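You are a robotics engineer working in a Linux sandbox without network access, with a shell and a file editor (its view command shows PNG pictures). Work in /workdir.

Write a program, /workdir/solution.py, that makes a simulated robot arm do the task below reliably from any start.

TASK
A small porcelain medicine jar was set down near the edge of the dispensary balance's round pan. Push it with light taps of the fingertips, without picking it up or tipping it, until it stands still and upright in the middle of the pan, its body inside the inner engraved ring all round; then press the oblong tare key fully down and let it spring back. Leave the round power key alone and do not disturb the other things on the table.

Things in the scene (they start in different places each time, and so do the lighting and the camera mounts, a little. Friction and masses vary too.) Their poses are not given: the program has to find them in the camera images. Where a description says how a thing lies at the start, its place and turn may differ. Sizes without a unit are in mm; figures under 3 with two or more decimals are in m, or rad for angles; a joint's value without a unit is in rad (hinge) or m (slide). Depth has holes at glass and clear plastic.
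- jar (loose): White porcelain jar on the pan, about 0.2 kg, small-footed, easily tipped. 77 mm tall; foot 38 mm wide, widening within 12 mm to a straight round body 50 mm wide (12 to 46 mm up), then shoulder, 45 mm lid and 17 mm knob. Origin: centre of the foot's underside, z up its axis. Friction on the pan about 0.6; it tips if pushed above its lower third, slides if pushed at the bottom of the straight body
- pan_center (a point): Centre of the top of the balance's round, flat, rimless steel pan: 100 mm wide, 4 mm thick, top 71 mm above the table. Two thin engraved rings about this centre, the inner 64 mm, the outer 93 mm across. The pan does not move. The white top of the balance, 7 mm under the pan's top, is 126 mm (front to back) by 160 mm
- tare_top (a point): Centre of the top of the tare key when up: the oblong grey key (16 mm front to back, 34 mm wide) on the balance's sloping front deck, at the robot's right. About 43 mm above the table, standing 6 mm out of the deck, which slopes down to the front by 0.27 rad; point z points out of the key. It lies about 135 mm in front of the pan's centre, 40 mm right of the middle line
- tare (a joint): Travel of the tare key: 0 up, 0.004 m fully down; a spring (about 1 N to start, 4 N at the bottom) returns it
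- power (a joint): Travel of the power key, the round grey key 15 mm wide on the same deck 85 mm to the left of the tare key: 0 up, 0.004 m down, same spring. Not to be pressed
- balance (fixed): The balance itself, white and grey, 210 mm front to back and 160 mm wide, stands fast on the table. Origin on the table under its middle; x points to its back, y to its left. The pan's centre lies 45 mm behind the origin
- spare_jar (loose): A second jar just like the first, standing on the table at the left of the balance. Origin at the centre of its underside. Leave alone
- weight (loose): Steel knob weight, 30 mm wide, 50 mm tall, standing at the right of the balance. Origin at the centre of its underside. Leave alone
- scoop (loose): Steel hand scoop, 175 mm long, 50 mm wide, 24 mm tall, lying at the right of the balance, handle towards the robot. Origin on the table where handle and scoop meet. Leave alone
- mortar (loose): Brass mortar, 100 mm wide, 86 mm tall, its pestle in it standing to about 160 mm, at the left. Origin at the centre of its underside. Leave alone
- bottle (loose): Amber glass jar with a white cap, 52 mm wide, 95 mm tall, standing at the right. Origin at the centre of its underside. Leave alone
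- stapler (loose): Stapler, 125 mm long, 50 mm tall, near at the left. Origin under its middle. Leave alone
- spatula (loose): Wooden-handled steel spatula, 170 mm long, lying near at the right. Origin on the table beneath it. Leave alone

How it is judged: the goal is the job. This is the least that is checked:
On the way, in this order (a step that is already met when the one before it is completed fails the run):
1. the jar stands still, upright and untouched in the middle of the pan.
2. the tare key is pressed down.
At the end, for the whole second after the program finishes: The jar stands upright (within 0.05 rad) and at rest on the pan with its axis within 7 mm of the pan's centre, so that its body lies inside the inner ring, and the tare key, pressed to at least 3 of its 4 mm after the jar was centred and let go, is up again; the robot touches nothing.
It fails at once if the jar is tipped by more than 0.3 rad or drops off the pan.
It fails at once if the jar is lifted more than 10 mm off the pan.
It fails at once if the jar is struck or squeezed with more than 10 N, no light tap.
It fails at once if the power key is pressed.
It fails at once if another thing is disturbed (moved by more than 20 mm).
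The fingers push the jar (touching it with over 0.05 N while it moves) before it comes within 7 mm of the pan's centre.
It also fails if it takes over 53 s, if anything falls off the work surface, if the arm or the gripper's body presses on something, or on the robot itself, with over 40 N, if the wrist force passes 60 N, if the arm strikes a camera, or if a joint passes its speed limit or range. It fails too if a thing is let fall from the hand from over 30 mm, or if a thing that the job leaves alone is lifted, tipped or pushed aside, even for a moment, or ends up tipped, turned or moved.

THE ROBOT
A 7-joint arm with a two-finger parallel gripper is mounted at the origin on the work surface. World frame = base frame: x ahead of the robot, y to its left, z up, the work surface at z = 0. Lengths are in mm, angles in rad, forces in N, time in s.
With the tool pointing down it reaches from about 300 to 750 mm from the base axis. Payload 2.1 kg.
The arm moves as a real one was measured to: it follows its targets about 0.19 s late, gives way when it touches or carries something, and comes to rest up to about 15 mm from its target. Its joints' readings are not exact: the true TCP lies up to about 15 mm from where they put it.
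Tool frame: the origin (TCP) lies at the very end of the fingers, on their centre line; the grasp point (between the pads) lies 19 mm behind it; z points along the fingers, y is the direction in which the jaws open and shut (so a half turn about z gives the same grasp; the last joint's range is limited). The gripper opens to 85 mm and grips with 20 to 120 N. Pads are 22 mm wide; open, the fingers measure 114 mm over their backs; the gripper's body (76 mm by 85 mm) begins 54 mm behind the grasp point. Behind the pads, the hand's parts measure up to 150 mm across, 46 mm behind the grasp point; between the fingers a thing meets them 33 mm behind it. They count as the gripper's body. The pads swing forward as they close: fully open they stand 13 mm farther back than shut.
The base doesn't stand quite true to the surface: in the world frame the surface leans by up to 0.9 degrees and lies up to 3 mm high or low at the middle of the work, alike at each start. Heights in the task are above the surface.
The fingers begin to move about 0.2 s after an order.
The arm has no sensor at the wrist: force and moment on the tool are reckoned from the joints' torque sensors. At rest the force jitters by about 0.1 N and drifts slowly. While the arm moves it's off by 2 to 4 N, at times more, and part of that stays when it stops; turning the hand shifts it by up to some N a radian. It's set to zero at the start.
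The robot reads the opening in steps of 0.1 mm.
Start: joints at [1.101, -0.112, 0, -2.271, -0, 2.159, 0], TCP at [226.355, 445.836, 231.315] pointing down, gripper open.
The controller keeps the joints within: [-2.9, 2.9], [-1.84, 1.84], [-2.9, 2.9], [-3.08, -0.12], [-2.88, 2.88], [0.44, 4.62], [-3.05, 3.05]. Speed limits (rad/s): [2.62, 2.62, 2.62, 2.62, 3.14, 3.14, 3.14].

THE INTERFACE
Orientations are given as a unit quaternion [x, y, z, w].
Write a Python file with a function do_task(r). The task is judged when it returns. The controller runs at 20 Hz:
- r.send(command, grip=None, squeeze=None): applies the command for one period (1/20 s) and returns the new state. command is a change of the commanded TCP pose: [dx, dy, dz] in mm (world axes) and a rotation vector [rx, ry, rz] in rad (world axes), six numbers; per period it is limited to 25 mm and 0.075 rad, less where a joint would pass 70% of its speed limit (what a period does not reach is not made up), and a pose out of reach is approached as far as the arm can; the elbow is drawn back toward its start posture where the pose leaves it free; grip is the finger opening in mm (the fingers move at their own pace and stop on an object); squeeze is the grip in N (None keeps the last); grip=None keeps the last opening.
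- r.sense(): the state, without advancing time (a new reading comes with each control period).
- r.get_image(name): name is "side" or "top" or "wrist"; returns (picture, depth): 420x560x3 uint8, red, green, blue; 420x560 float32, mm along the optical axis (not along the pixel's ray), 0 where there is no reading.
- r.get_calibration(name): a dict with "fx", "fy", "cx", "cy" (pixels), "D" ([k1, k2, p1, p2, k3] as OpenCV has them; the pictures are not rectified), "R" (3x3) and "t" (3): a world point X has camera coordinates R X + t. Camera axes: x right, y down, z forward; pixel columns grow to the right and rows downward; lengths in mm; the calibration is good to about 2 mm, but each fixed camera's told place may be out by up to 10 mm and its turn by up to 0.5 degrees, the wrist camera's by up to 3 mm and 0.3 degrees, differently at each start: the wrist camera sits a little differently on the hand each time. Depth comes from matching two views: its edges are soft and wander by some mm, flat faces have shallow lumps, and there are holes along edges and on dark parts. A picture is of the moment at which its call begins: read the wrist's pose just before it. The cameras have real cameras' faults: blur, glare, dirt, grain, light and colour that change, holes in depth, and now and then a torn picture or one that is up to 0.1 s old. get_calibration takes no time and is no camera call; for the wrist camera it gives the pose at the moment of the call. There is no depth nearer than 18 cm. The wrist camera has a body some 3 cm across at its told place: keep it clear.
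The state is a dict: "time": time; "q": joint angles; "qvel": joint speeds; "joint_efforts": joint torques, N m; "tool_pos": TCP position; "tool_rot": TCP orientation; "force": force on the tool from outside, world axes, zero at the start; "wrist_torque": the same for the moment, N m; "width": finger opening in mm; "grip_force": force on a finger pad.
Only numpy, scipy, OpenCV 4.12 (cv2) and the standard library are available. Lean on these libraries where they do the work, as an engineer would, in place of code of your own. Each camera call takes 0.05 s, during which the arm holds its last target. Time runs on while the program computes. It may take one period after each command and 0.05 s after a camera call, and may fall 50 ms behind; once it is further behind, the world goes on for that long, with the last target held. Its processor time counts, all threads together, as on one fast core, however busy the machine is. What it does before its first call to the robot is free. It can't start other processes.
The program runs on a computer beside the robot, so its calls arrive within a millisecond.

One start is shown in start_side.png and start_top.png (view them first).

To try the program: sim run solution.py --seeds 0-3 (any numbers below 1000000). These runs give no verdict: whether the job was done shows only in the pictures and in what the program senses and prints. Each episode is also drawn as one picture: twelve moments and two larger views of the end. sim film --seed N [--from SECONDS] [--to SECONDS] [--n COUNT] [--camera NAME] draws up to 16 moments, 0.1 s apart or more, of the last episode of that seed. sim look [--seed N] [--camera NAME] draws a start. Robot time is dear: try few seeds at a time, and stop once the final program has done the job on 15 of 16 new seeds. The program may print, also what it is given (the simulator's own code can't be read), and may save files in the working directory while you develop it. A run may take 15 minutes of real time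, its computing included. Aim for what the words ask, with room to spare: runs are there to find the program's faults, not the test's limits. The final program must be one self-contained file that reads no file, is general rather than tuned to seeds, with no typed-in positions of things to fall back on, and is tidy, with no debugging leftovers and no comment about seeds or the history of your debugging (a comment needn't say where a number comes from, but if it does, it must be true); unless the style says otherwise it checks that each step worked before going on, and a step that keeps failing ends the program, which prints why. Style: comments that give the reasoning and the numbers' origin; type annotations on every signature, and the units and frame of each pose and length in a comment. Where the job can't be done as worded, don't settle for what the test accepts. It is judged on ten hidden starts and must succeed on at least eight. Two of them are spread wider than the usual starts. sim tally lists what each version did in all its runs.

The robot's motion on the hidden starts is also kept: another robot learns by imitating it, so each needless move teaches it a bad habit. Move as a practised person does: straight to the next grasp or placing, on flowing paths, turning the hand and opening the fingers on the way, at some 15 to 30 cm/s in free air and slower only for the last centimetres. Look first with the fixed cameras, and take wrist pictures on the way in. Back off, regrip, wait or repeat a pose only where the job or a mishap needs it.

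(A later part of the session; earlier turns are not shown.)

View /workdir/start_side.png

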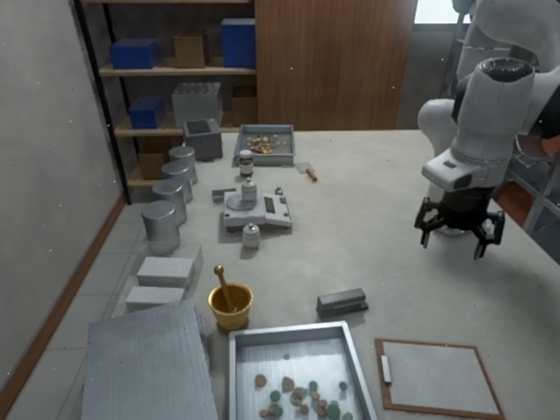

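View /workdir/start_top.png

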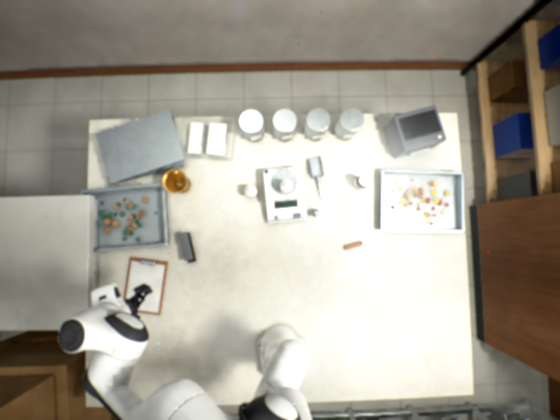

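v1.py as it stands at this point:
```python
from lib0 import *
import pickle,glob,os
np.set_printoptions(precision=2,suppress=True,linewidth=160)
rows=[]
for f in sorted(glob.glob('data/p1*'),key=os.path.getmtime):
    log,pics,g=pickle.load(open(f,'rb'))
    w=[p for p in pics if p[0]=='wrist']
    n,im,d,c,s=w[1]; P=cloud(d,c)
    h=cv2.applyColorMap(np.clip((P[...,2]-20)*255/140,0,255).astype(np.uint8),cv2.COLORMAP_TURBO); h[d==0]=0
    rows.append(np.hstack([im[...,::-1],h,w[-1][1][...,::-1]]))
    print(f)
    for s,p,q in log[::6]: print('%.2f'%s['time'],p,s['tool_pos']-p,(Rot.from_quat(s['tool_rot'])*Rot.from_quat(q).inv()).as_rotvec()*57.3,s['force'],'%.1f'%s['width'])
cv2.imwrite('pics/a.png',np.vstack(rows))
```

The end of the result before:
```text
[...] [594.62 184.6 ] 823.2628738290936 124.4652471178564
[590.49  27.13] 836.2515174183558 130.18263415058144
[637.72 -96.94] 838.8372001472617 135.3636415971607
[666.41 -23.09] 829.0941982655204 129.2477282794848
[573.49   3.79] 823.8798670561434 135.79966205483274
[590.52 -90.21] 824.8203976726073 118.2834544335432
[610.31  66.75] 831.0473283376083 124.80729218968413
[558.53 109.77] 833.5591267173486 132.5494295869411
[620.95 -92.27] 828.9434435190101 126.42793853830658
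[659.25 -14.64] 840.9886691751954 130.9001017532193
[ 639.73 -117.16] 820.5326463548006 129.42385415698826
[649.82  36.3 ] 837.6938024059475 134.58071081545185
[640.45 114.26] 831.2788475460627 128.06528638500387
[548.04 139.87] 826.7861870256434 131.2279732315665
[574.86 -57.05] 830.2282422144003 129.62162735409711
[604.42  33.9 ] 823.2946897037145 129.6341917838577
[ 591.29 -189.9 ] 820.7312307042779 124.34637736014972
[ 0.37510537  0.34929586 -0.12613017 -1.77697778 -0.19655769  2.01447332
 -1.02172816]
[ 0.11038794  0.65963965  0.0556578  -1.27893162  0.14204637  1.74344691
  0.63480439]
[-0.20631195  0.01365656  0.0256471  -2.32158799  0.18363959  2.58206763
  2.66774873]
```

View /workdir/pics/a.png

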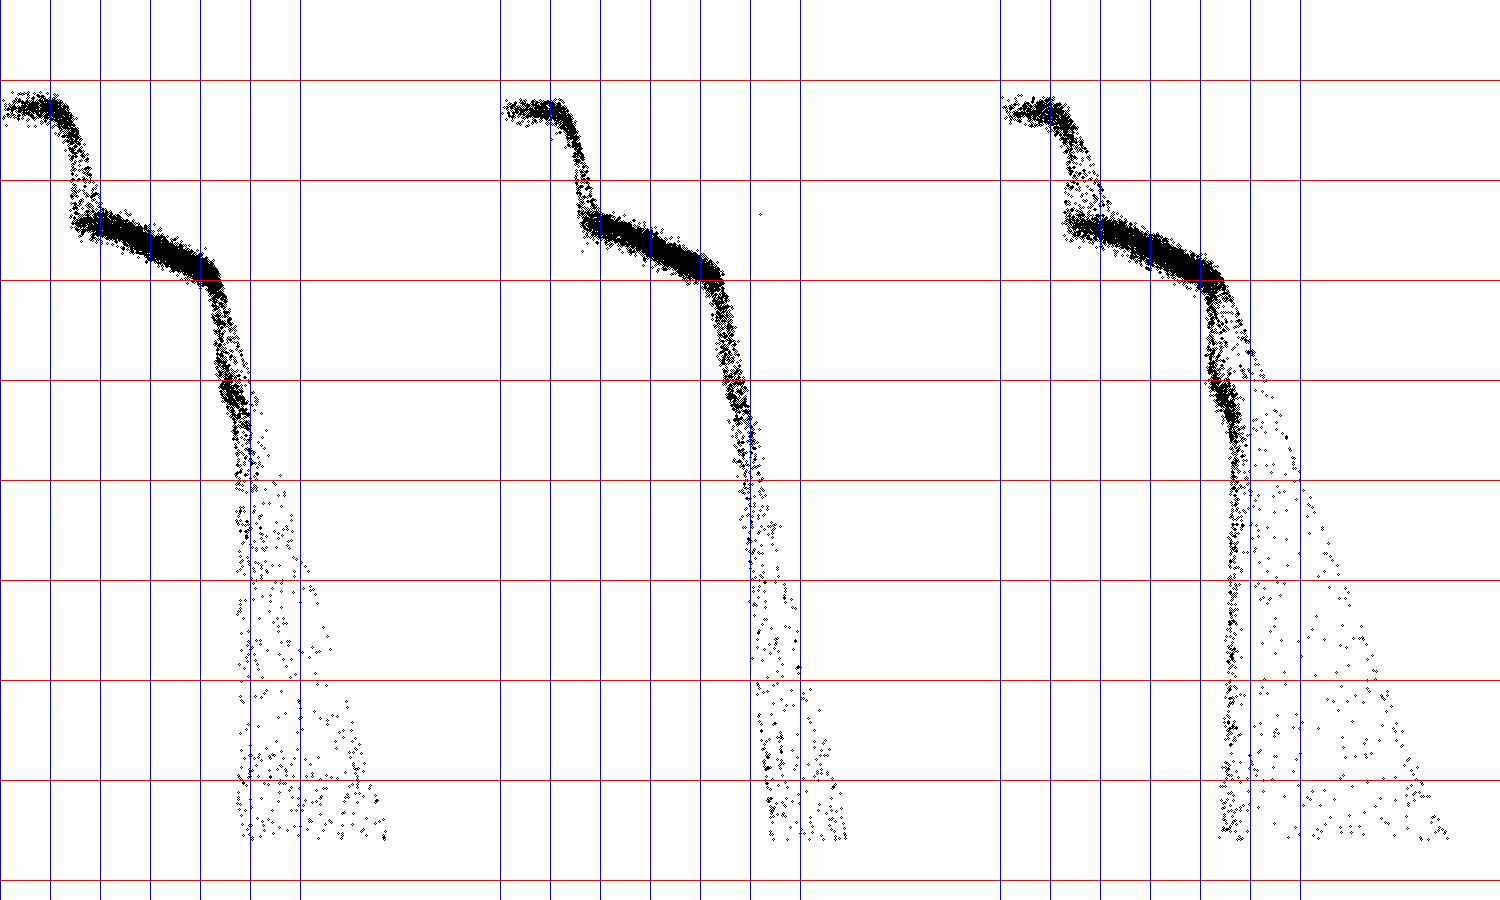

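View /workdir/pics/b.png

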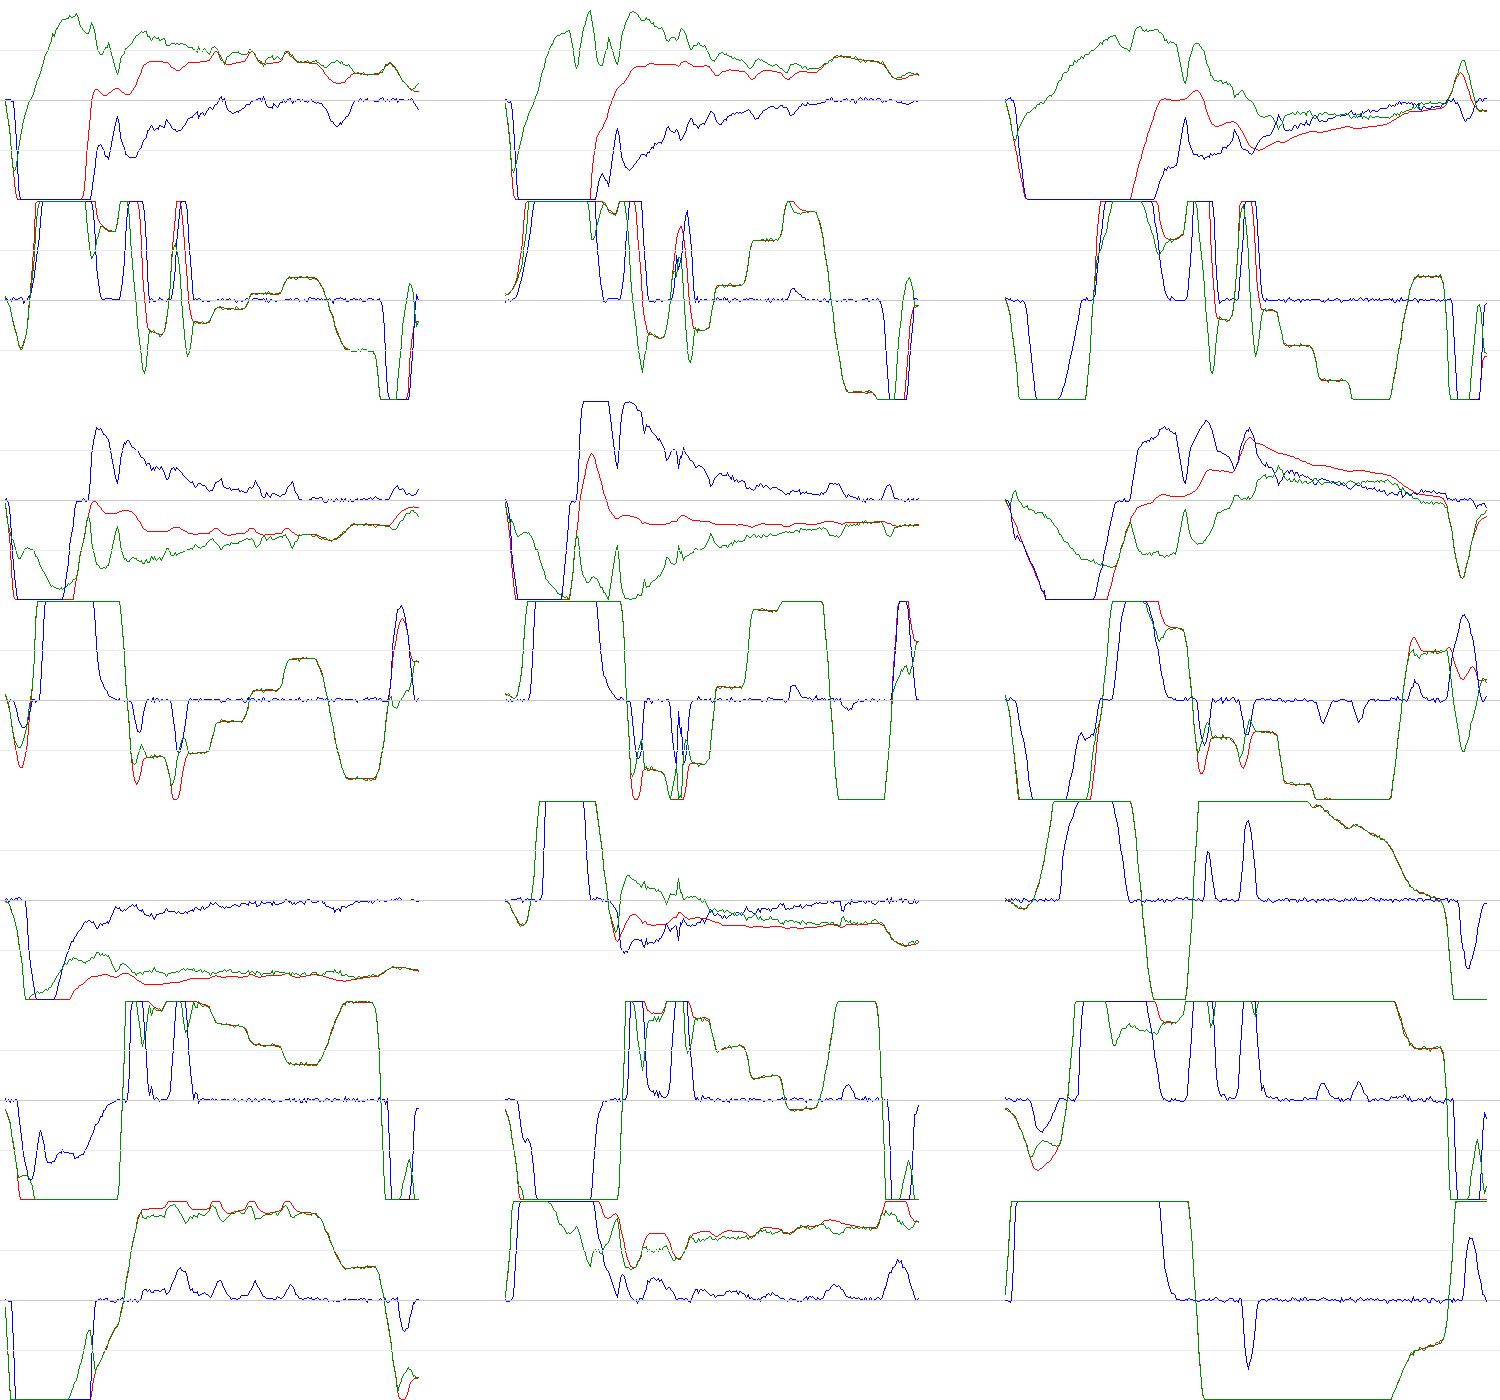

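```bash
cd /workdir; cat > solution.py <<'E'
"""Tap a medicine jar to the middle of a balance's pan, then press the tare key.

The top camera says roughly where the balance and the jar are. Everything finer comes from the
wrist camera: it rides on the hand, so the error of the joint readings cancels out. The jar is
tapped with the front corners of the two half-open fingertips, which cradle it like a V so that it
cannot skid off sideways. The hand leans away from the jar: the knuckles then clear the lid, and
the camera looks straight down on jar and pan, so that each tap is aimed from a fresh picture.

Units: mm, rad, N, s. Points and directions are in the world frame (the robot's base, as the joint
readings give it) unless a comment says otherwise.
"""
from collections import deque
from dataclasses import dataclass
from typing import Any, Callable, Optional, Sequence

import cv2
import numpy as np
from scipy.interpolate import BSpline
from scipy.spatial.transform import Rotation

Array = np.ndarray
Z = np.array([0.0, 0.0, 1.0])

# The things, from the task's description (mm).
BALANCE_SIZE = (160.0, 210.0)   # width, length
PAN_BEHIND_MIDDLE = 45.0
PAN_HEIGHT = 71.0               # above the table
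KEY_FROM_PAN = (-135.0, -40.0, 43.0 - PAN_HEIGHT)  # balance frame: back, left, up
KEY_SIZE = (16.0, 34.0)
KEY_PROUD = 6.0                 # how far the key stands out of the deck when up
KEY_TRAVEL = 4.0
DECK_SLOPE = 0.27               # rad
JAR_RADIUS = 25.0
JAR_HEIGHT = 77.0
# Circles that show as edges, as (radius, height above the pan's top). Pan: the two rings and the
# rim. Jar: top of the body, lid and knob; the last two are measured from wrist depth pictures.
PAN_CIRCLES = ((32.0, 0.0), (46.5, 0.0), (50.0, 0.0))
JAR_CIRCLES = ((JAR_RADIUS, 46.0), (22.3, 59.0), (8.3, 73.0))

# The robot.
PERIOD = 0.05                   # s
LAG_PERIODS = 4                 # the arm follows its targets 0.19 s late
PAD_HALF_WIDTH = 11.0           # mm
MAX_TURN = 2.95                 # rad of hand yaw from the radial: joint 7 ends at 3.05
TRAVEL_SPEED = 230.0            # mm/s, mean over a move in free air
TURN_SPEED = 0.95               # rad/s, mean; the peak, 1.5 times that, is within 0.075 a period

# The taps.
TAP_OPENING = 28.0              # mm: the fingertips meet the jar 34 degrees either side of the push
TAP_HEIGHT = 17.0               # mm above the pan: mid-way between the foot (12) and tipping (25)
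TAP_LENGTH = 10.0               # mm that one tap moves the jar at most
TAP_RELEASE = 3.0               # mm that the fingers draw back after a tap
TAP_FORCE_LIMIT = 7.0           # N: sliding takes 1.2, the reading errs by up to 4, 10 is too much
STAND_OFF = 9.0                 # mm from the jar when the fingers come down: twice the camera's error
CRADLE_ANGLE = 0.55             # rad: steeper to the hand's axis, a push would leave the V
LOOK_HEIGHT = 115.0             # mm of TCP above the pan: the lid is beyond the 180 mm depth limit
CENTRED = 2.0                   # mm: no further tap is made inside this
WELL_INSIDE = 4.0               # mm: of the 7 between body and ring, 3 are left for measuring error

# The key.
KEY_HOVER = 70.0                # mm above the key: it has depth and shows beyond the fingertips
PRESS_FORCE = 10.0              # N: the key bottoms at 4 and the reading errs by up to 4


class StepFailed(Exception):
    """A step did not work; the message says why."""


def unit(v: Array) -> Array:
    return v / np.linalg.norm(v)


def level(v: Array, up: Array) -> Array:
    """The part of v that is square to the unit vector up."""
    return v - (v @ up) * up


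def heading(v: Array) -> float:
    """The angle of v about the world's z axis, from x, in rad."""
    return float(np.arctan2(v[1], v[0]))


def wrap(angle: float) -> float:
    return (angle + np.pi) % (2 * np.pi) - np.pi


# ------------------------------------------------------------------------------------- seeing

@dataclass
class Picture:
    grey: Array    # log brightness, so that edges count alike in bright and dim light
    depth: Array   # mm along the optical axis, 0 for none
    K: Array
    D: Array
    R: Array       # camera coordinates = R @ world + t (mm)
    t: Array

    def cloud(self, stride: int) -> tuple[Array, Array]:
        """World points (mm) of every stride-th pixel, and the mask of those that have depth."""
        depth = self.depth[::stride, ::stride]
        rows, cols = np.indices(depth.shape, dtype=np.float32) * stride
        pixels = np.dstack([cols, rows]).reshape(-1, 1, 2)
        rays = cv2.undistortPoints(pixels, self.K, self.D).reshape(*depth.shape, 2)
        return (np.dstack([rays * depth[..., None], depth]) - self.t) @ self.R, depth > 0

    def on_plane(self, corner: Array, across: Array, down: Array, size: int) -> Array:
        """The picture laid flat: pixel (u, v) shows the world point corner + u across + v down."""
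        to_ray = np.column_stack([self.R @ across, self.R @ down, self.R @ corner + self.t])
        maps = cv2.initUndistortRectifyMap(self.K, self.D, np.linalg.inv(to_ray), np.eye(3),
                                           (size, size), cv2.CV_32FC1)
        return cv2.remap(self.grey, *maps, cv2.INTER_LINEAR, borderMode=cv2.BORDER_REPLICATE)


def take_picture(r: Any, name: str) -> Picture:
    c = r.get_calibration(name)  # first: the picture is of the moment at which its call begins
    colour, depth = r.get_image(name)
    grey = np.log(cv2.cvtColor(colour, cv2.COLOR_RGB2GRAY).astype(np.float32) + 10.0)
    K = np.array([[c["fx"], 0.0, c["cx"]], [0.0, c["fy"], c["cy"]], [0.0, 0.0, 1.0]])
    return Picture(grey, depth, K, *(np.asarray(c[k], float) for k in ("D", "R", "t")))


@dataclass
class Scene:
    pan: Array     # centre of the pan's top, mm
    jar: Array     # centre of the jar's underside, mm
    up: Array      # unit normal of table and pan
    back: Array    # unit vector from the balance's front to its back

    @property
    def to_go(self) -> Array:
        """The slide (mm) that would centre the jar."""
        return level(self.pan - self.jar, self.up)


def fit_plane(points: Array, normal: Array, bands: Sequence[float]) -> tuple[Array, Array]:
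    """A point (mm) and the unit normal of the plane on which most of the points lie.

    Starts from the given normal and refits to the points within each narrower band (mm) in turn.
    """
    if len(points) < 100:
        raise StepFailed("too little depth to fit a plane")
    centre = points.mean(axis=0)
    centre = centre + np.median((points - centre) @ normal) * normal
    for band in bands:
        near = points[np.abs((points - centre) @ normal) < band]
        if len(near) < 100:
            raise StepFailed("no flat face where one was expected")
        centre = near.mean(axis=0)
        fitted = np.linalg.eigh(np.cov(near.T))[1][:, 0]
        normal = fitted * np.sign(fitted @ normal)
    return centre, normal


def fit_table(points: Array) -> tuple[Array, Array]:
    """A point (mm) and the normal of the table, which no camera puts 30 mm from z = 0."""
    return fit_plane(points[np.abs(points[:, 2]) < 30.0], Z, (12.0, 6.0, 3.0))


def survey(picture: Picture) -> Scene:
    """Find balance and jar in the top camera's depth; good to 2 or 3 cm for the hand."""
    points, valid = picture.cloud(1)
    valid &= (np.linalg.norm(points[..., :2], axis=2) < 900.0) & (points[..., 0] > 200.0)
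    table, up = fit_table(points[valid][::5])
    height = (points - table) @ up
    raised = valid & (height > 22.0) & (height < 170.0)  # the deck's low edge up to the jar's knob
    # Fill the display's hole, then cut off neighbours: 15 pixels are 60 mm, more than a jar's width.
    solid = np.zeros(raised.shape, np.uint8)
    outlines = cv2.findContours(raised.astype(np.uint8), cv2.RETR_EXTERNAL, cv2.CHAIN_APPROX_SIMPLE)[0]
    cv2.drawContours(solid, outlines, -1, 1, cv2.FILLED)
    solid = cv2.morphologyEx(solid, cv2.MORPH_OPEN, cv2.getStructuringElement(cv2.MORPH_ELLIPSE, (15, 15)))
    count, labels = cv2.connectedComponents(solid)
    for label in range(1, count):
        mask = (labels == label) & raised
        body, heights = points[mask], height[mask]
        if len(body) < 500:
            continue
        middle, sides, degrees = cv2.minAreaRect(body[:, :2].astype(np.float32))
        if np.abs(np.sort(sides) - BALANCE_SIZE).max() > 25.0:
            continue
        angle = np.radians(degrees) + (np.pi / 2 if sides[1] > sides[0] else 0.0)
        back = np.array([np.cos(angle), np.sin(angle), 0.0])
        middle = np.array([*middle, 0.0])
        back *= np.sign(np.cov((body - middle) @ back, heights)[0, 1])  # the back is the high end
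        pan = middle + PAN_BEHIND_MIDDLE * back
        pan[2] = (PAN_HEIGHT - (pan - table) @ up) / up[2]
        lid = body[(heights > PAN_HEIGHT + 50.0) & (np.linalg.norm(level(body.T - pan[:, None], Z[:, None]).T, axis=1) < 70.0)] if False else body[(heights > PAN_HEIGHT + 50.0) & (np.linalg.norm((body - pan)[:, :2], axis=1) < 70.0)]
        if len(lid) >= 20:
            return Scene(pan, pan + level(lid.mean(axis=0) - pan, up), up, back)
    raise StepFailed("the top camera shows no balance with a jar on it")


def find_circles(picture: Picture, guess: Array, up: Array, circles: Sequence[tuple[float, float]],
                 reach: float) -> tuple[Array, float]:
    """Find a stack of level, coaxial circles whose foot lies within reach (mm) of guess.

    Each circle is sought in the picture laid flat at its own height, which undoes the parallax.
    Returns the foot (mm) and a score: 1 if all edges are there and run true, 0 for random edges.
    """
    cell = 0.4  # mm per pixel, about the wrist camera's own resolution on the pan
    across = unit(np.cross(picture.R[1], up))
    down = np.cross(up, across)
    margin = int(reach / cell)
    score = np.zeros((2 * margin + 1,) * 2, np.float32)
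    for radius, height in circles:
        half = int(radius / cell) + 4
        corner = guess + height * up - (half + margin) * cell * (across + down)
        flat = picture.on_plane(corner, cell * across, cell * down, 2 * (half + margin) + 1)
        flat = cv2.GaussianBlur(flat, (0, 0), 0.8)
        gx, gy = cv2.Sobel(flat, cv2.CV_32F, 1, 0) / 8, cv2.Sobel(flat, cv2.CV_32F, 0, 1) / 8
        # Edge directions as doubled angles, so that dark-to-light and light-to-dark count alike.
        # Any edge above the grain (1 % a pixel) counts fully: white on white matters here.
        strength = gx * gx + gy * gy + 0.01 ** 2
        edges = np.dstack([(gx * gx - gy * gy) / strength, 2 * gx * gy / strength])
        y, x = np.mgrid[-half:half + 1, -half:half + 1] * cell
        band = np.exp(-0.5 * ((np.hypot(x, y) - radius) / cell) ** 2)
        doubled = 2 * np.arctan2(y, x)
        template = np.dstack([band * np.cos(doubled), band * np.sin(doubled)]) / band.sum()
        score += cv2.matchTemplate(edges, template.astype(np.float32), cv2.TM_CCORR) / len(circles)
    _, best, _, (u, v) = cv2.minMaxLoc(score)
    return guess + cell * ((u - margin) * across + (v - margin) * down), best


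def locate_on_pan(picture: Picture, guess: Scene, pan_reach: float, jar_reach: float) -> Scene:
    """Find pan and jar by their edges in a wrist picture, each within its reach (mm) of the guess."""
    pan, pan_score = find_circles(picture, guess.pan, guess.up, PAN_CIRCLES, pan_reach)
    jar, jar_score = find_circles(picture, guess.jar, guess.up, JAR_CIRCLES, jar_reach)
    DBG.append((pan_score, jar_score))
    if pan_score < 0.15:
        raise StepFailed("the pan's rings do not show in the wrist picture")
    if jar_score < 0.15:
        raise StepFailed("no upright jar shows in the wrist picture")
    return Scene(pan, jar, guess.up, guess.back)
DBG = []

def measure_from_above(picture: Picture, rough: Scene) -> Scene:
    """Correct the rough scene from a wrist picture taken high enough to have depth."""
    points, valid = picture.cloud(3)
    points = points[valid]
    table, up = fit_table(points)
    height = (points - table) @ up
    near = np.linalg.norm((points - rough.pan)[:, :2], axis=1) < 90.0
    on_pan = near & (np.abs(height - PAN_HEIGHT) < 3.5)  # half the step down to the balance's top
    on_lid = near & (height > PAN_HEIGHT + 55.0) & (height < PAN_HEIGHT + JAR_HEIGHT + 5.0)
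    if on_pan.sum() < 200 or on_lid.sum() < 100:
        raise StepFailed("the wrist camera has no depth on the pan or the jar")
    pan = points[on_pan].mean(axis=0)
    jar = pan + level(points[on_lid].mean(axis=0) - pan, up)
    # The jar hides part of the pan, which shifts the mean of what shows by up to some 15 mm.
    return locate_on_pan(picture, Scene(pan, jar, up, unit(level(rough.back, up))), 22.0, 6.0)


def predict_key(scene: Scene) -> tuple[Array, Array]:
    """The centre of the tare key's top (mm) and its normal, from the balance's layout."""
    axes = np.array([scene.back, np.cross(scene.up, scene.back), scene.up])
    return scene.pan + KEY_FROM_PAN @ axes, np.cos(DECK_SLOPE) * scene.up - np.sin(DECK_SLOPE) * scene.back


def measure_key(picture: Picture, guess: Array, normal: Array) -> tuple[Array, Array]:
    """The centre of the raised tare key's top (mm) and the deck's normal, from wrist depth."""
    points, valid = picture.cloud(2)
    distance = np.linalg.norm(points - guess, axis=2)
    valid &= np.abs((points - guess) @ normal) < 18.0  # leaves out the table
    deck, normal = fit_plane(points[valid & (distance < 50.0)], normal, (4.0, 2.0, 1.5))
    height = (points - deck) @ normal
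    # Higher than half-way between the key's top when down and when up; the power key is 85 mm away.
    proud = valid & (distance < 35.0) & (np.abs(height - KEY_PROUD) < KEY_TRAVEL / 2)
    count, labels, stats, _ = cv2.connectedComponentsWithStats(proud.astype(np.uint8))
    if count > 1:
        top = points[labels == 1 + np.argmax(stats[1:, cv2.CC_STAT_AREA])]
        sides = cv2.minAreaRect(top[:, :2].astype(np.float32))[1]
        DBG.append((np.sort(sides), top.mean(axis=0) - guess, np.median((top - deck) @ normal)))
        if np.abs(np.sort(sides) - KEY_SIZE).max() < 8.0:
            return top.mean(axis=0), normal
    raise StepFailed("no raised oblong key shows on the deck")


# ------------------------------------------------------------------------------------- moving

def make_pose(tcp: Array, yaw: float, axis: Array) -> Array:
    """A hand pose as six numbers that can be blended, also through more than half a turn of yaw.

    They are the TCP (mm), the heading of the tool's x axis (rad) and the x and y of the rotation
    vector (rad) that leans the hand from upright to axis, which points from fingers to wrist.
    """
    lean = np.cross(Z, axis)
    lean *= np.arccos(axis[2]) / max(np.linalg.norm(lean), 1e-9)
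    return np.array([*tcp, yaw, *lean[:2]])


def orientation(pose: Array) -> Rotation:
    """The tool frame's orientation in the world frame."""
    return Rotation.from_rotvec([*pose[4:], 0.0]) * Rotation.from_euler("xz", [np.pi, pose[3]])


def shifted(pose: Array, shift: Array) -> Array:
    """The pose with its TCP moved by shift (mm)."""
    return np.concatenate([pose[:3] + shift, pose[3:]])


class Arm:
    """Follows smooth paths, with feedback on the TCP.

    Left alone the joints stick some 0.02 rad short of their targets, up to 8 mm at the TCP, which
    is as long as a tap. A PI loop on the measured pose takes that out.
    """

    GAIN = 1.0           # proportional
    TRIM_RATE = 4.0      # integral, 1/s
    MAX_TRIM = 25.0      # mm: more than the 15 by which the arm may miss a target

    def __init__(self, r: Any) -> None:
        self.r = r
        self.state = r.sense()
        self.sent_tcp = self.tcp
        self.sent_turn = Rotation.from_quat(self.state["tool_rot"])
        x_axis, _, z_axis = self.sent_turn.as_matrix().T
        self.pose = make_pose(self.tcp, heading(x_axis), -z_axis)  # where the hand is meant to be
        self.due = deque([self.tcp] * LAG_PERIODS, maxlen=LAG_PERIODS)  # TCP targets under way
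        self.trim = np.zeros(3)  # mm added to the target

    @property
    def tcp(self) -> Array:
        return np.array(self.state["tool_pos"], float)

    @property
    def force(self) -> Array:
        return np.array(self.state["force"], float)

    def step(self, pose: Array, grip: Optional[float] = None) -> None:
        """Aim at the pose for one period; grip is the opening in mm."""
        error = self.due[0] - self.tcp
        self.trim = np.clip(self.trim + self.TRIM_RATE * PERIOD * error, -self.MAX_TRIM, self.MAX_TRIM)
        tcp, turn = pose[:3] + self.trim + self.GAIN * error, orientation(pose)
        move = tcp - self.sent_tcp
        move *= min(1.0, 24.0 / max(np.linalg.norm(move), 1e-9))  # a longer step would be cut short
        self.state = self.r.send(np.concatenate([move, (turn * self.sent_turn.inv()).as_rotvec()]), grip=grip)
        self.sent_tcp, self.sent_turn, self.pose = self.sent_tcp + move, turn, pose
        self.due.append(pose[:3])

    def path(self, poses: Sequence[Array], speed: float) -> Array:
        """One pose per period, from rest to rest at a mean speed (mm/s), ending at the last pose.

        The poses before the last are corners, which the path rounds off.
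        """
        corners = np.array([self.pose, *poses])
        degree = min(2, len(poses))
        knots = np.pad(np.linspace(0.0, 1.0, len(corners) - degree + 1), degree, mode="edge")
        curve = BSpline(knots, corners, degree)
        u = np.linspace(0.0, 1.0, 200)
        steps = np.diff(curve(u), axis=0)
        seconds = np.maximum(np.linalg.norm(steps[:, :3], axis=1) / speed,
                             np.linalg.norm(steps[:, 3:], axis=1) / TURN_SPEED)
        clock = np.concatenate([[0.0], np.cumsum(seconds)])
        s = np.linspace(0.0, 1.0, max(5, int(np.ceil(clock[-1] / PERIOD))) + 1)[1:]
        return curve(np.interp(s * s * (3 - 2 * s) * clock[-1], clock, u))

    def glide(self, poses: Sequence[Array], speed: float, grip: Optional[float] = None) -> None:
        for pose in self.path(poses, speed):
            self.step(pose, grip)

    def settle(self, tolerance: float) -> None:
        """Let the arm catch up to within tolerance (mm) and slow down, so that a picture is true."""
        for _ in range(30):
            before = self.tcp
            self.step(self.pose)
            if np.linalg.norm(self.tcp - self.pose[:3]) < tolerance and np.linalg.norm(self.tcp - before) < 0.4:
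                return
        if np.linalg.norm(self.tcp - self.pose[:3]) > tolerance + 3.0:
            raise StepFailed("the hand does not reach its target")

    def look(self, camera: str, measure: Callable[[Picture], Any]) -> Any:
        """Measure something in a picture; a spoilt picture is taken again."""
        for _ in range(3):
            try:
                return measure(take_picture(self.r, camera))
            except StepFailed:
                self.step(self.pose)
        return measure(take_picture(self.r, camera))


# ------------------------------------------------------------------------------------ the job

def reachable_lean(tcp: Array, away: Array) -> float:
    """How far (rad) the hand may lean towards the level direction away with its TCP (mm) there.

    0.28 rad keeps the knuckles well off the lid; at the far end of the reach less has to do. The
    lengths are the Franka arm's (they reproduce the TCP readings): shoulder 333 mm up, joint 6
    lying 280 mm behind the TCP and 88 mm off the hand's axis, 719 mm between them at full stretch.
    """
    for lean in np.arange(0.28, 0.11, -0.02):
        axis = np.cos(lean) * Z + np.sin(lean) * away
        arm = tcp + 280.0 * axis - 333.0 * Z
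        if np.linalg.norm(arm - 88.0 * unit(level(arm, axis))) < 700.0:
            break
    return float(lean)


def tapping_pose(scene: Scene, yaw_now: Optional[float]) -> Array:
    """The pose STAND_OFF behind the jar, seen from the pan's centre, with the camera over the jar.

    The yaw is the one nearest yaw_now (rad), if given, and within the last joint's range.
    """
    radial = heading(scene.pan)
    turn = wrap(heading(-scene.to_go) - radial)
    if yaw_now is not None:
        same_way = yaw_now - radial + wrap(radial + turn - yaw_now)
        if abs(same_way) < MAX_TURN + CRADLE_ANGLE - 0.1:  # the V makes up what the joint lacks
            turn = same_way
    yaw = radial + float(np.clip(turn, -MAX_TURN, MAX_TURN))
    away = unit(level(np.array([np.cos(yaw), np.sin(yaw), 0.0]), scene.up))
    seat = np.sqrt(JAR_RADIUS ** 2 - (TAP_OPENING / 2) ** 2)  # jar's axis to the fingertips' corners
    corners = scene.jar + (seat + STAND_OFF) * away + TAP_HEIGHT * scene.up
    lean = reachable_lean(corners + PAD_HALF_WIDTH * away, away)
    tcp = corners + PAD_HALF_WIDTH * (np.cos(lean) * away - np.sin(lean) * scene.up)
    return make_pose(tcp, yaw, np.cos(lean) * scene.up + np.sin(lean) * away)


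def behind(pose: Array, up: Array) -> Array:
    """The level unit vector from a cradled jar to the fingers."""
    return unit(level(orientation(pose).as_matrix()[:, 0], up))


def way_out(arm: Arm, up: Array) -> list[Array]:
    """Corners of a path that draws the fingers off the jar and lifts them 30 mm above its knob."""
    away = behind(arm.pose, up)
    return [shifted(arm.pose, 14.0 * away + 6.0 * up),
            shifted(arm.pose, 22.0 * away + (JAR_HEIGHT + 30.0 - TAP_HEIGHT) * up)]


def come_behind_jar(arm: Arm, scene: Scene, via: Sequence[Array]) -> Scene:
    """Bring the fingertips down behind the jar, looking from above on the way."""
    above = shifted(tapping_pose(scene, None), (LOOK_HEIGHT - TAP_HEIGHT) * scene.up)
    arm.glide([*via, above], TRAVEL_SPEED, grip=TAP_OPENING)
    arm.settle(6.0)
    scene = arm.look("wrist", lambda picture: measure_from_above(picture, scene))
    ready = tapping_pose(scene, arm.pose[3])
    # The correction is made above the knob's height; the descent slants in along the fingers.
    arm.glide([shifted(ready, 85.0 * scene.up + 14.0 * behind(ready, scene.up)), ready], 110.0)
    arm.settle(2.0)
    return arm.look("wrist", lambda picture: locate_on_pan(picture, scene, 8.0, 8.0))


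def tap(arm: Arm, goal: Array, away: Array) -> Array:
    """Nudge forward to the goal (TCP, mm) and let go again; returns the foremost TCP reached."""
    resting = arm.force
    foremost = arm.tcp
    stroke = list(arm.path([np.concatenate([goal, arm.pose[3:]])], 22.0))
    for i in range(len(stroke) + 20):
        arm.step(stroke[min(i, len(stroke) - 1)])
        foremost = min(foremost, arm.tcp, key=lambda tcp: tcp @ away)
        if np.linalg.norm(arm.force - resting) > TAP_FORCE_LIMIT:
            arm.glide([shifted(arm.pose, 15.0 * away)], 60.0)
            raise StepFailed("the fingers met more resistance than a sliding jar gives")
        if (arm.tcp - goal) @ away < 0.5:
            break
    release = list(arm.path([np.concatenate([goal + TAP_RELEASE * away, arm.pose[3:]])], 22.0))
    for i in range(len(release) + 20):
        arm.step(release[min(i, len(release) - 1)])
        foremost = min(foremost, arm.tcp, key=lambda tcp: tcp @ away)
        if (arm.tcp - foremost) @ away > 1.0:
            break
    return foremost


def tap_towards_centre(arm: Arm, scene: Scene) -> Scene:
    """Tap and look in turn, for as long as the jar can be bettered from this side."""
    up, away = scene.up, behind(arm.pose, scene.up)
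    height = arm.pose[:3] @ up
    # The TCP at which the fingers meet the jar: by the camera at first, then where a tap left it.
    contact = arm.pose[:3] - STAND_OFF * away
    idle = 0
    for _ in range(7):
        to_go = scene.to_go
        distance = float(np.linalg.norm(to_go))
        ahead = -to_go @ away
        if distance < CENTRED or ahead < CENTRED * 0.75:
            break
        sideways = to_go + ahead * away
        sideways *= min(1.0, np.tan(CRADLE_ANGLE) * ahead / max(np.linalg.norm(sideways), 1e-9))
        stroke = (sideways - ahead * away) / np.ceil(distance / TAP_LENGTH)
        contact = tap(arm, level(contact + stroke, up) + height * up, away)
        guess = Scene(scene.pan, scene.jar + stroke, up, scene.back)
        scene = arm.look("wrist", lambda picture: locate_on_pan(picture, guess, 6.0, TAP_LENGTH + 2.0))
        print("tap", round(arm.state["time"], 2), np.round(stroke, 1), np.round(scene.to_go, 1), np.round(scene.pan, 1), np.round(contact - scene.jar, 1), np.round(DBG[-1], 2))
        idle = idle + 1 if np.linalg.norm(scene.to_go - to_go) < 0.5 else 0
        if idle == 3:
            raise StepFailed("the jar does not move when tapped")
    return scene


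def centre_jar(arm: Arm, scene: Scene) -> Scene:
    """Centre the jar; if it ends up beside or past the centre, go round and tap it back."""
    via: list[Array] = []
    for _ in range(3):
        scene = tap_towards_centre(arm, come_behind_jar(arm, scene, via))
        if np.linalg.norm(scene.to_go) < WELL_INSIDE:
            return scene
        via = way_out(arm, scene.up)
    raise StepFailed(f"the jar is still {np.linalg.norm(scene.to_go):.1f} mm off centre")


def press(arm: Arm, key: Array, normal: Array) -> bool:
    """Press the key (top centre, mm) along its normal and return; says whether it bottomed."""
    hover = arm.pose
    arm.glide([make_pose(key + 40.0 * normal, hover[3], normal), make_pose(key + 8.0 * normal, hover[3], normal)], 90.0)
    readings = []
    bottomed = False
    while not bottomed and (key - arm.pose[:3]) @ normal < 25.0:
        arm.step(shifted(arm.pose, -15.0 * PERIOD * normal))
        readings.append(arm.force @ normal)
        bottomed = len(readings) > 6 and readings[-1] - np.median(readings[3:6]) > PRESS_FORCE
    depth = (key - arm.tcp) @ normal
    print("press", round(arm.state["time"], 2), round(depth, 1), np.round(readings, 1))
    arm.glide([shifted(arm.pose, 40.0 * normal), hover], 110.0)
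    return bottomed and abs(depth - KEY_TRAVEL) < 5.0


def press_tare(arm: Arm, scene: Scene) -> None:
    """Go from the jar to the tare key, press it home and see that it has come up again."""
    key, normal = predict_key(scene)
    turn = np.clip(arm.pose[3] - heading(key), -MAX_TURN + 0.2, MAX_TURN - 0.2)
    hover = make_pose(key + KEY_HOVER * normal, heading(key) + turn, normal)
    via = way_out(arm, scene.up)
    if behind(arm.pose, scene.up) @ unit(level(key - arm.tcp, scene.up)) > 0.5:
        via = via[:1]  # the way leads off from the jar: no need to climb over it
    else:
        via.append(shifted(hover, (via[1][2] - hover[2]) * Z))
    arm.glide([*via, hover], 150.0, grip=0.0)
    arm.settle(4.0)
    for _ in range(2):
        key, normal = arm.look("wrist", lambda picture: measure_key(picture, key, normal))
        bottomed = press(arm, key, normal)
        arm.settle(4.0)
        if bottomed:
            arm.look("wrist", lambda picture: measure_key(picture, key, normal))  # fails if it is down
            return
    raise StepFailed("the tare key did not go down to its stop")


def do_task(r: Any) -> None:
    arm = Arm(r)
    try:
        scene = centre_jar(arm, arm.look("top", survey))
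        press_tare(arm, scene)
    except StepFailed as reason:
        print(f"Stopped: {reason}.")
    else:
        print(f"Done: the jar stands {np.linalg.norm(scene.to_go):.1f} mm from the centre and the balance is tared.")
E
python3 - <<'E'
import re
s=open('/workdir/solution.py').read()
a=s.index('body[(heights > PAN_HEIGHT + 50.0) & (np.linalg.norm(level'); b=s.index(' if False else ')+len(' if False else ')
open('/workdir/solution.py','w').write(s[:a]+s[b:])
E
cat > off.py <<'E'
import solution as S, numpy as np, pickle, glob, os, time, cv2
cv2.setNumThreads(1)
np.set_printoptions(precision=2,suppress=True,linewidth=160)
class F:
    def __init__(s,im,d,c): s.a=(im,d,c)
    def get_calibration(s,n): return s.a[2]
    def get_image(s,n): return s.a[:2]
def pic(im,d,c): return S.take_picture(F(im,d,c),'')
def draw(im,p,sc,col=(0,255,0)):
    im=np.ascontiguousarray(im[...,::-1]); a=S.unit(np.cross(sc.up,[1,0,0]));b=np.cross(sc.up,a);t=np.linspace(0,6.28,40)[:,None]
    for o,cs,cl in((sc.pan,S.PAN_CIRCLES,(0,255,0)),(sc.jar,S.JAR_CIRCLES,(0,0,255))):
        for r,h in cs:
            uv=cv2.projectPoints(o+h*sc.up+r*(np.cos(t)*a+np.sin(t)*b),cv2.Rodrigues(p.R)[0],p.t,p.K,p.D)[0][:,0]
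            for u,v in uv: cv2.circle(im,(int(round(u)),int(round(v))),0,cl,-1)
    return im
if __name__=='__main__':
  for f in sorted(glob.glob('data/p0*'),key=os.path.getmtime):
    o=pickle.load(open(f,'rb'));t=time.time(); sc=S.survey(pic(*o['top'])); print(sc.pan,sc.to_go,round(S.heading(sc.back),2),round(time.time()-t,3))
  rows=[]
  for f in sorted(glob.glob('data/p1*'),key=os.path.getmtime):
    log,pics,(pan,jar,yb,pl)=pickle.load(open(f,'rb'))
    w=[p for p in pics if p[0]=='wrist']
    sc=S.Scene(np.r_[pan,71],np.r_[jar,71],S.Z,np.array([np.cos(yb),np.sin(yb),0]));row=[]
    for i,p in enumerate(w[1:]):
        t=time.time();P=pic(*p[1:4])
        sc=S.measure_from_above(P,sc) if i<2 else S.locate_on_pan(P,sc,6,12)
        print(sc.pan,sc.to_go,np.array(S.DBG[-1]),round(time.time()-t,3))
        if i==0:
            try: print(S.measure_key(P,*S.predict_key(sc)),S.DBG[-1])
            except S.StepFailed as e: print(e)
        if i in(0,3,7): row.append(cv2.resize(draw(p[1],P,sc)[:290,170:460],None,fx=2,fy=2))
    rows.append(np.hstack(row))
  cv2.imwrite('pics/a.png',np.vstack(rows))
E
OMP_NUM_THREADS=1 python3 off.py
```

View /workdir/pics/a.png

```text
[ 666.62 -161.5    74.73] [17.16 13.17 -0.21] 0.06 0.043
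[599.52 190.11  68.36] [-18.3   19.4    0.29] 0.32 0.038
[594.18  31.69  73.85] [ -1.04 -22.53  -0.03] -0.33 0.036
[643.39 -94.39  77.59] [25.49  1.78 -0.05] -0.25 0.036
[671.52 -20.06  70.55] [ 10.88 -23.08   0.03] -0.18 0.036
[577.71   6.96  78.87] [-18.96  -1.59   0.1 ] 0.28 0.039
[594.57 -88.16  62.14] [20.47 19.25 -0.18] -0.32 0.042
[615.77  68.7   68.29] [20.49 12.79 -0.13] -0.36 0.039
[562.06 112.44  76.01] [-18.27  14.02   0.13] 0.21 0.037
[625.88 -89.41  70.02] [ 19.36 -19.66  -0.28] -0.25 0.041
[663.82 -12.68  73.64] [ 19.83 -11.11  -0.09] 0.19 0.037
[ 641.33 -113.2    73.17] [24.05  3.12 -0.27] 0.15 0.04
[653.29  39.76  75.89] [ 10.36 -23.17  -0.04] 0.27 0.038
[642.46 118.38  70.46] [20.87 19.86  0.05] -0.27 0.04
[551.32 141.09  74.86] [24.01 -2.88 -0.15] 0.03 0.039
[576.81 -54.26  74.61] [-17.05  18.88   0.24] -0.34 0.038
[608.97  36.37  72.83] [ 16.32 -11.65  -0.03] -0.11 0.038
[ 595.47 -188.07   68.89] [ 21.51 -15.97  -0.27] -0.0 0.039
[594.85  26.19  79.15] [ -3.69 -25.09   0.17] [0.63 0.48] 0.048
(array([455.48,  35.49,  47.3 ]), array([-0.28,  0.1 ,  0.95])) (array([15.88, 32.77]), array([ 0.54,  2.98, -0.32]), np.float64(5.852788617910899))
[595.19  26.43  79.22] [ -3.54 -25.04   0.17] [0.63 0.48] 0.043
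[594.94  27.28  79.2 ] [ -3.15 -25.11   0.18] [0.61 0.44] 0.03
[594.22  27.82  79.18] [ -3.08 -24.71   0.18] [0.47 0.46] 0.029
[593.44  27.96  79.16] [ -3.94 -24.96   0.16] [0.46 0.47] 0.028
[594.22  27.82  79.18] [ -3.15 -25.11   0.18] [0.46 0.5 ] 0.028
[594.01  26.64  79.19] [ -3.36 -26.29   0.19] [0.44 0.47] 0.028
[594.24  27.82  79.18] [ -3.14 -25.11   0.18] [0.47 0.45] 0.028
[616.84 163.65  76.  ] [-20.6   16.02  -0.6 ] [0.61 0.59] 0.04
(array([498.41,  84.52,  47.56]), array([-0.27, -0.06,  0.96])) (array([16.28, 33.36]), array([-2.68,  1.04, -0.47]), np.float64(5.849771836348414))
[616.87 163.83  75.95] [-20.21  16.36  -0.6 ] [0.6  0.58] 0.04
[616.52 164.03  75.94] [-20.11  14.93  -0.57] [0.6  0.56] 0.03
[616.17 164.22  75.93] [-18.76  13.25  -0.52] [0.58 0.49] 0.03
[616.17 164.22  75.93] [-18.76  13.25  -0.52] [0.59 0.49] 0.029
[616.17 164.22  75.93] [-18.76  13.25  -0.52] [0.59 0.47] 0.028
[616.37 164.57  75.92] [-18.56  13.59  -0.52] [0.59 0.45] 0.028
[616.37 164.57  75.92] [-18.07  12.85  -0.5 ] [0.59 0.47] 0.027
[ 636.   -103.85   78.78] [21.36  5.13  0.21] [0.66 0.64] 0.042
no raised oblong key shows on the deck
[ 636.16 -103.85   78.8 ] [21.45  5.13  0.21] [0.65 0.65] 0.041
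[ 635.82 -104.3    78.81] [21.67  3.54  0.24] [0.59 0.64] 0.029
[ 635.54 -102.32   78.77] [21.91  4.79  0.23] [0.55 0.61] 0.027
[ 635.2  -102.77   78.78] [21.57  4.34  0.23] [0.56 0.61] 0.027
[ 635.2  -102.77   78.78] [21.57  4.34  0.23] [0.52 0.61] 0.028
[ 635.31 -103.56   78.79] [21.67  3.54  0.24] [0.46 0.62] 0.026
[ 635.2  -102.77   78.78] [21.56  4.34  0.23] [0.54 0.61] 0.027
```

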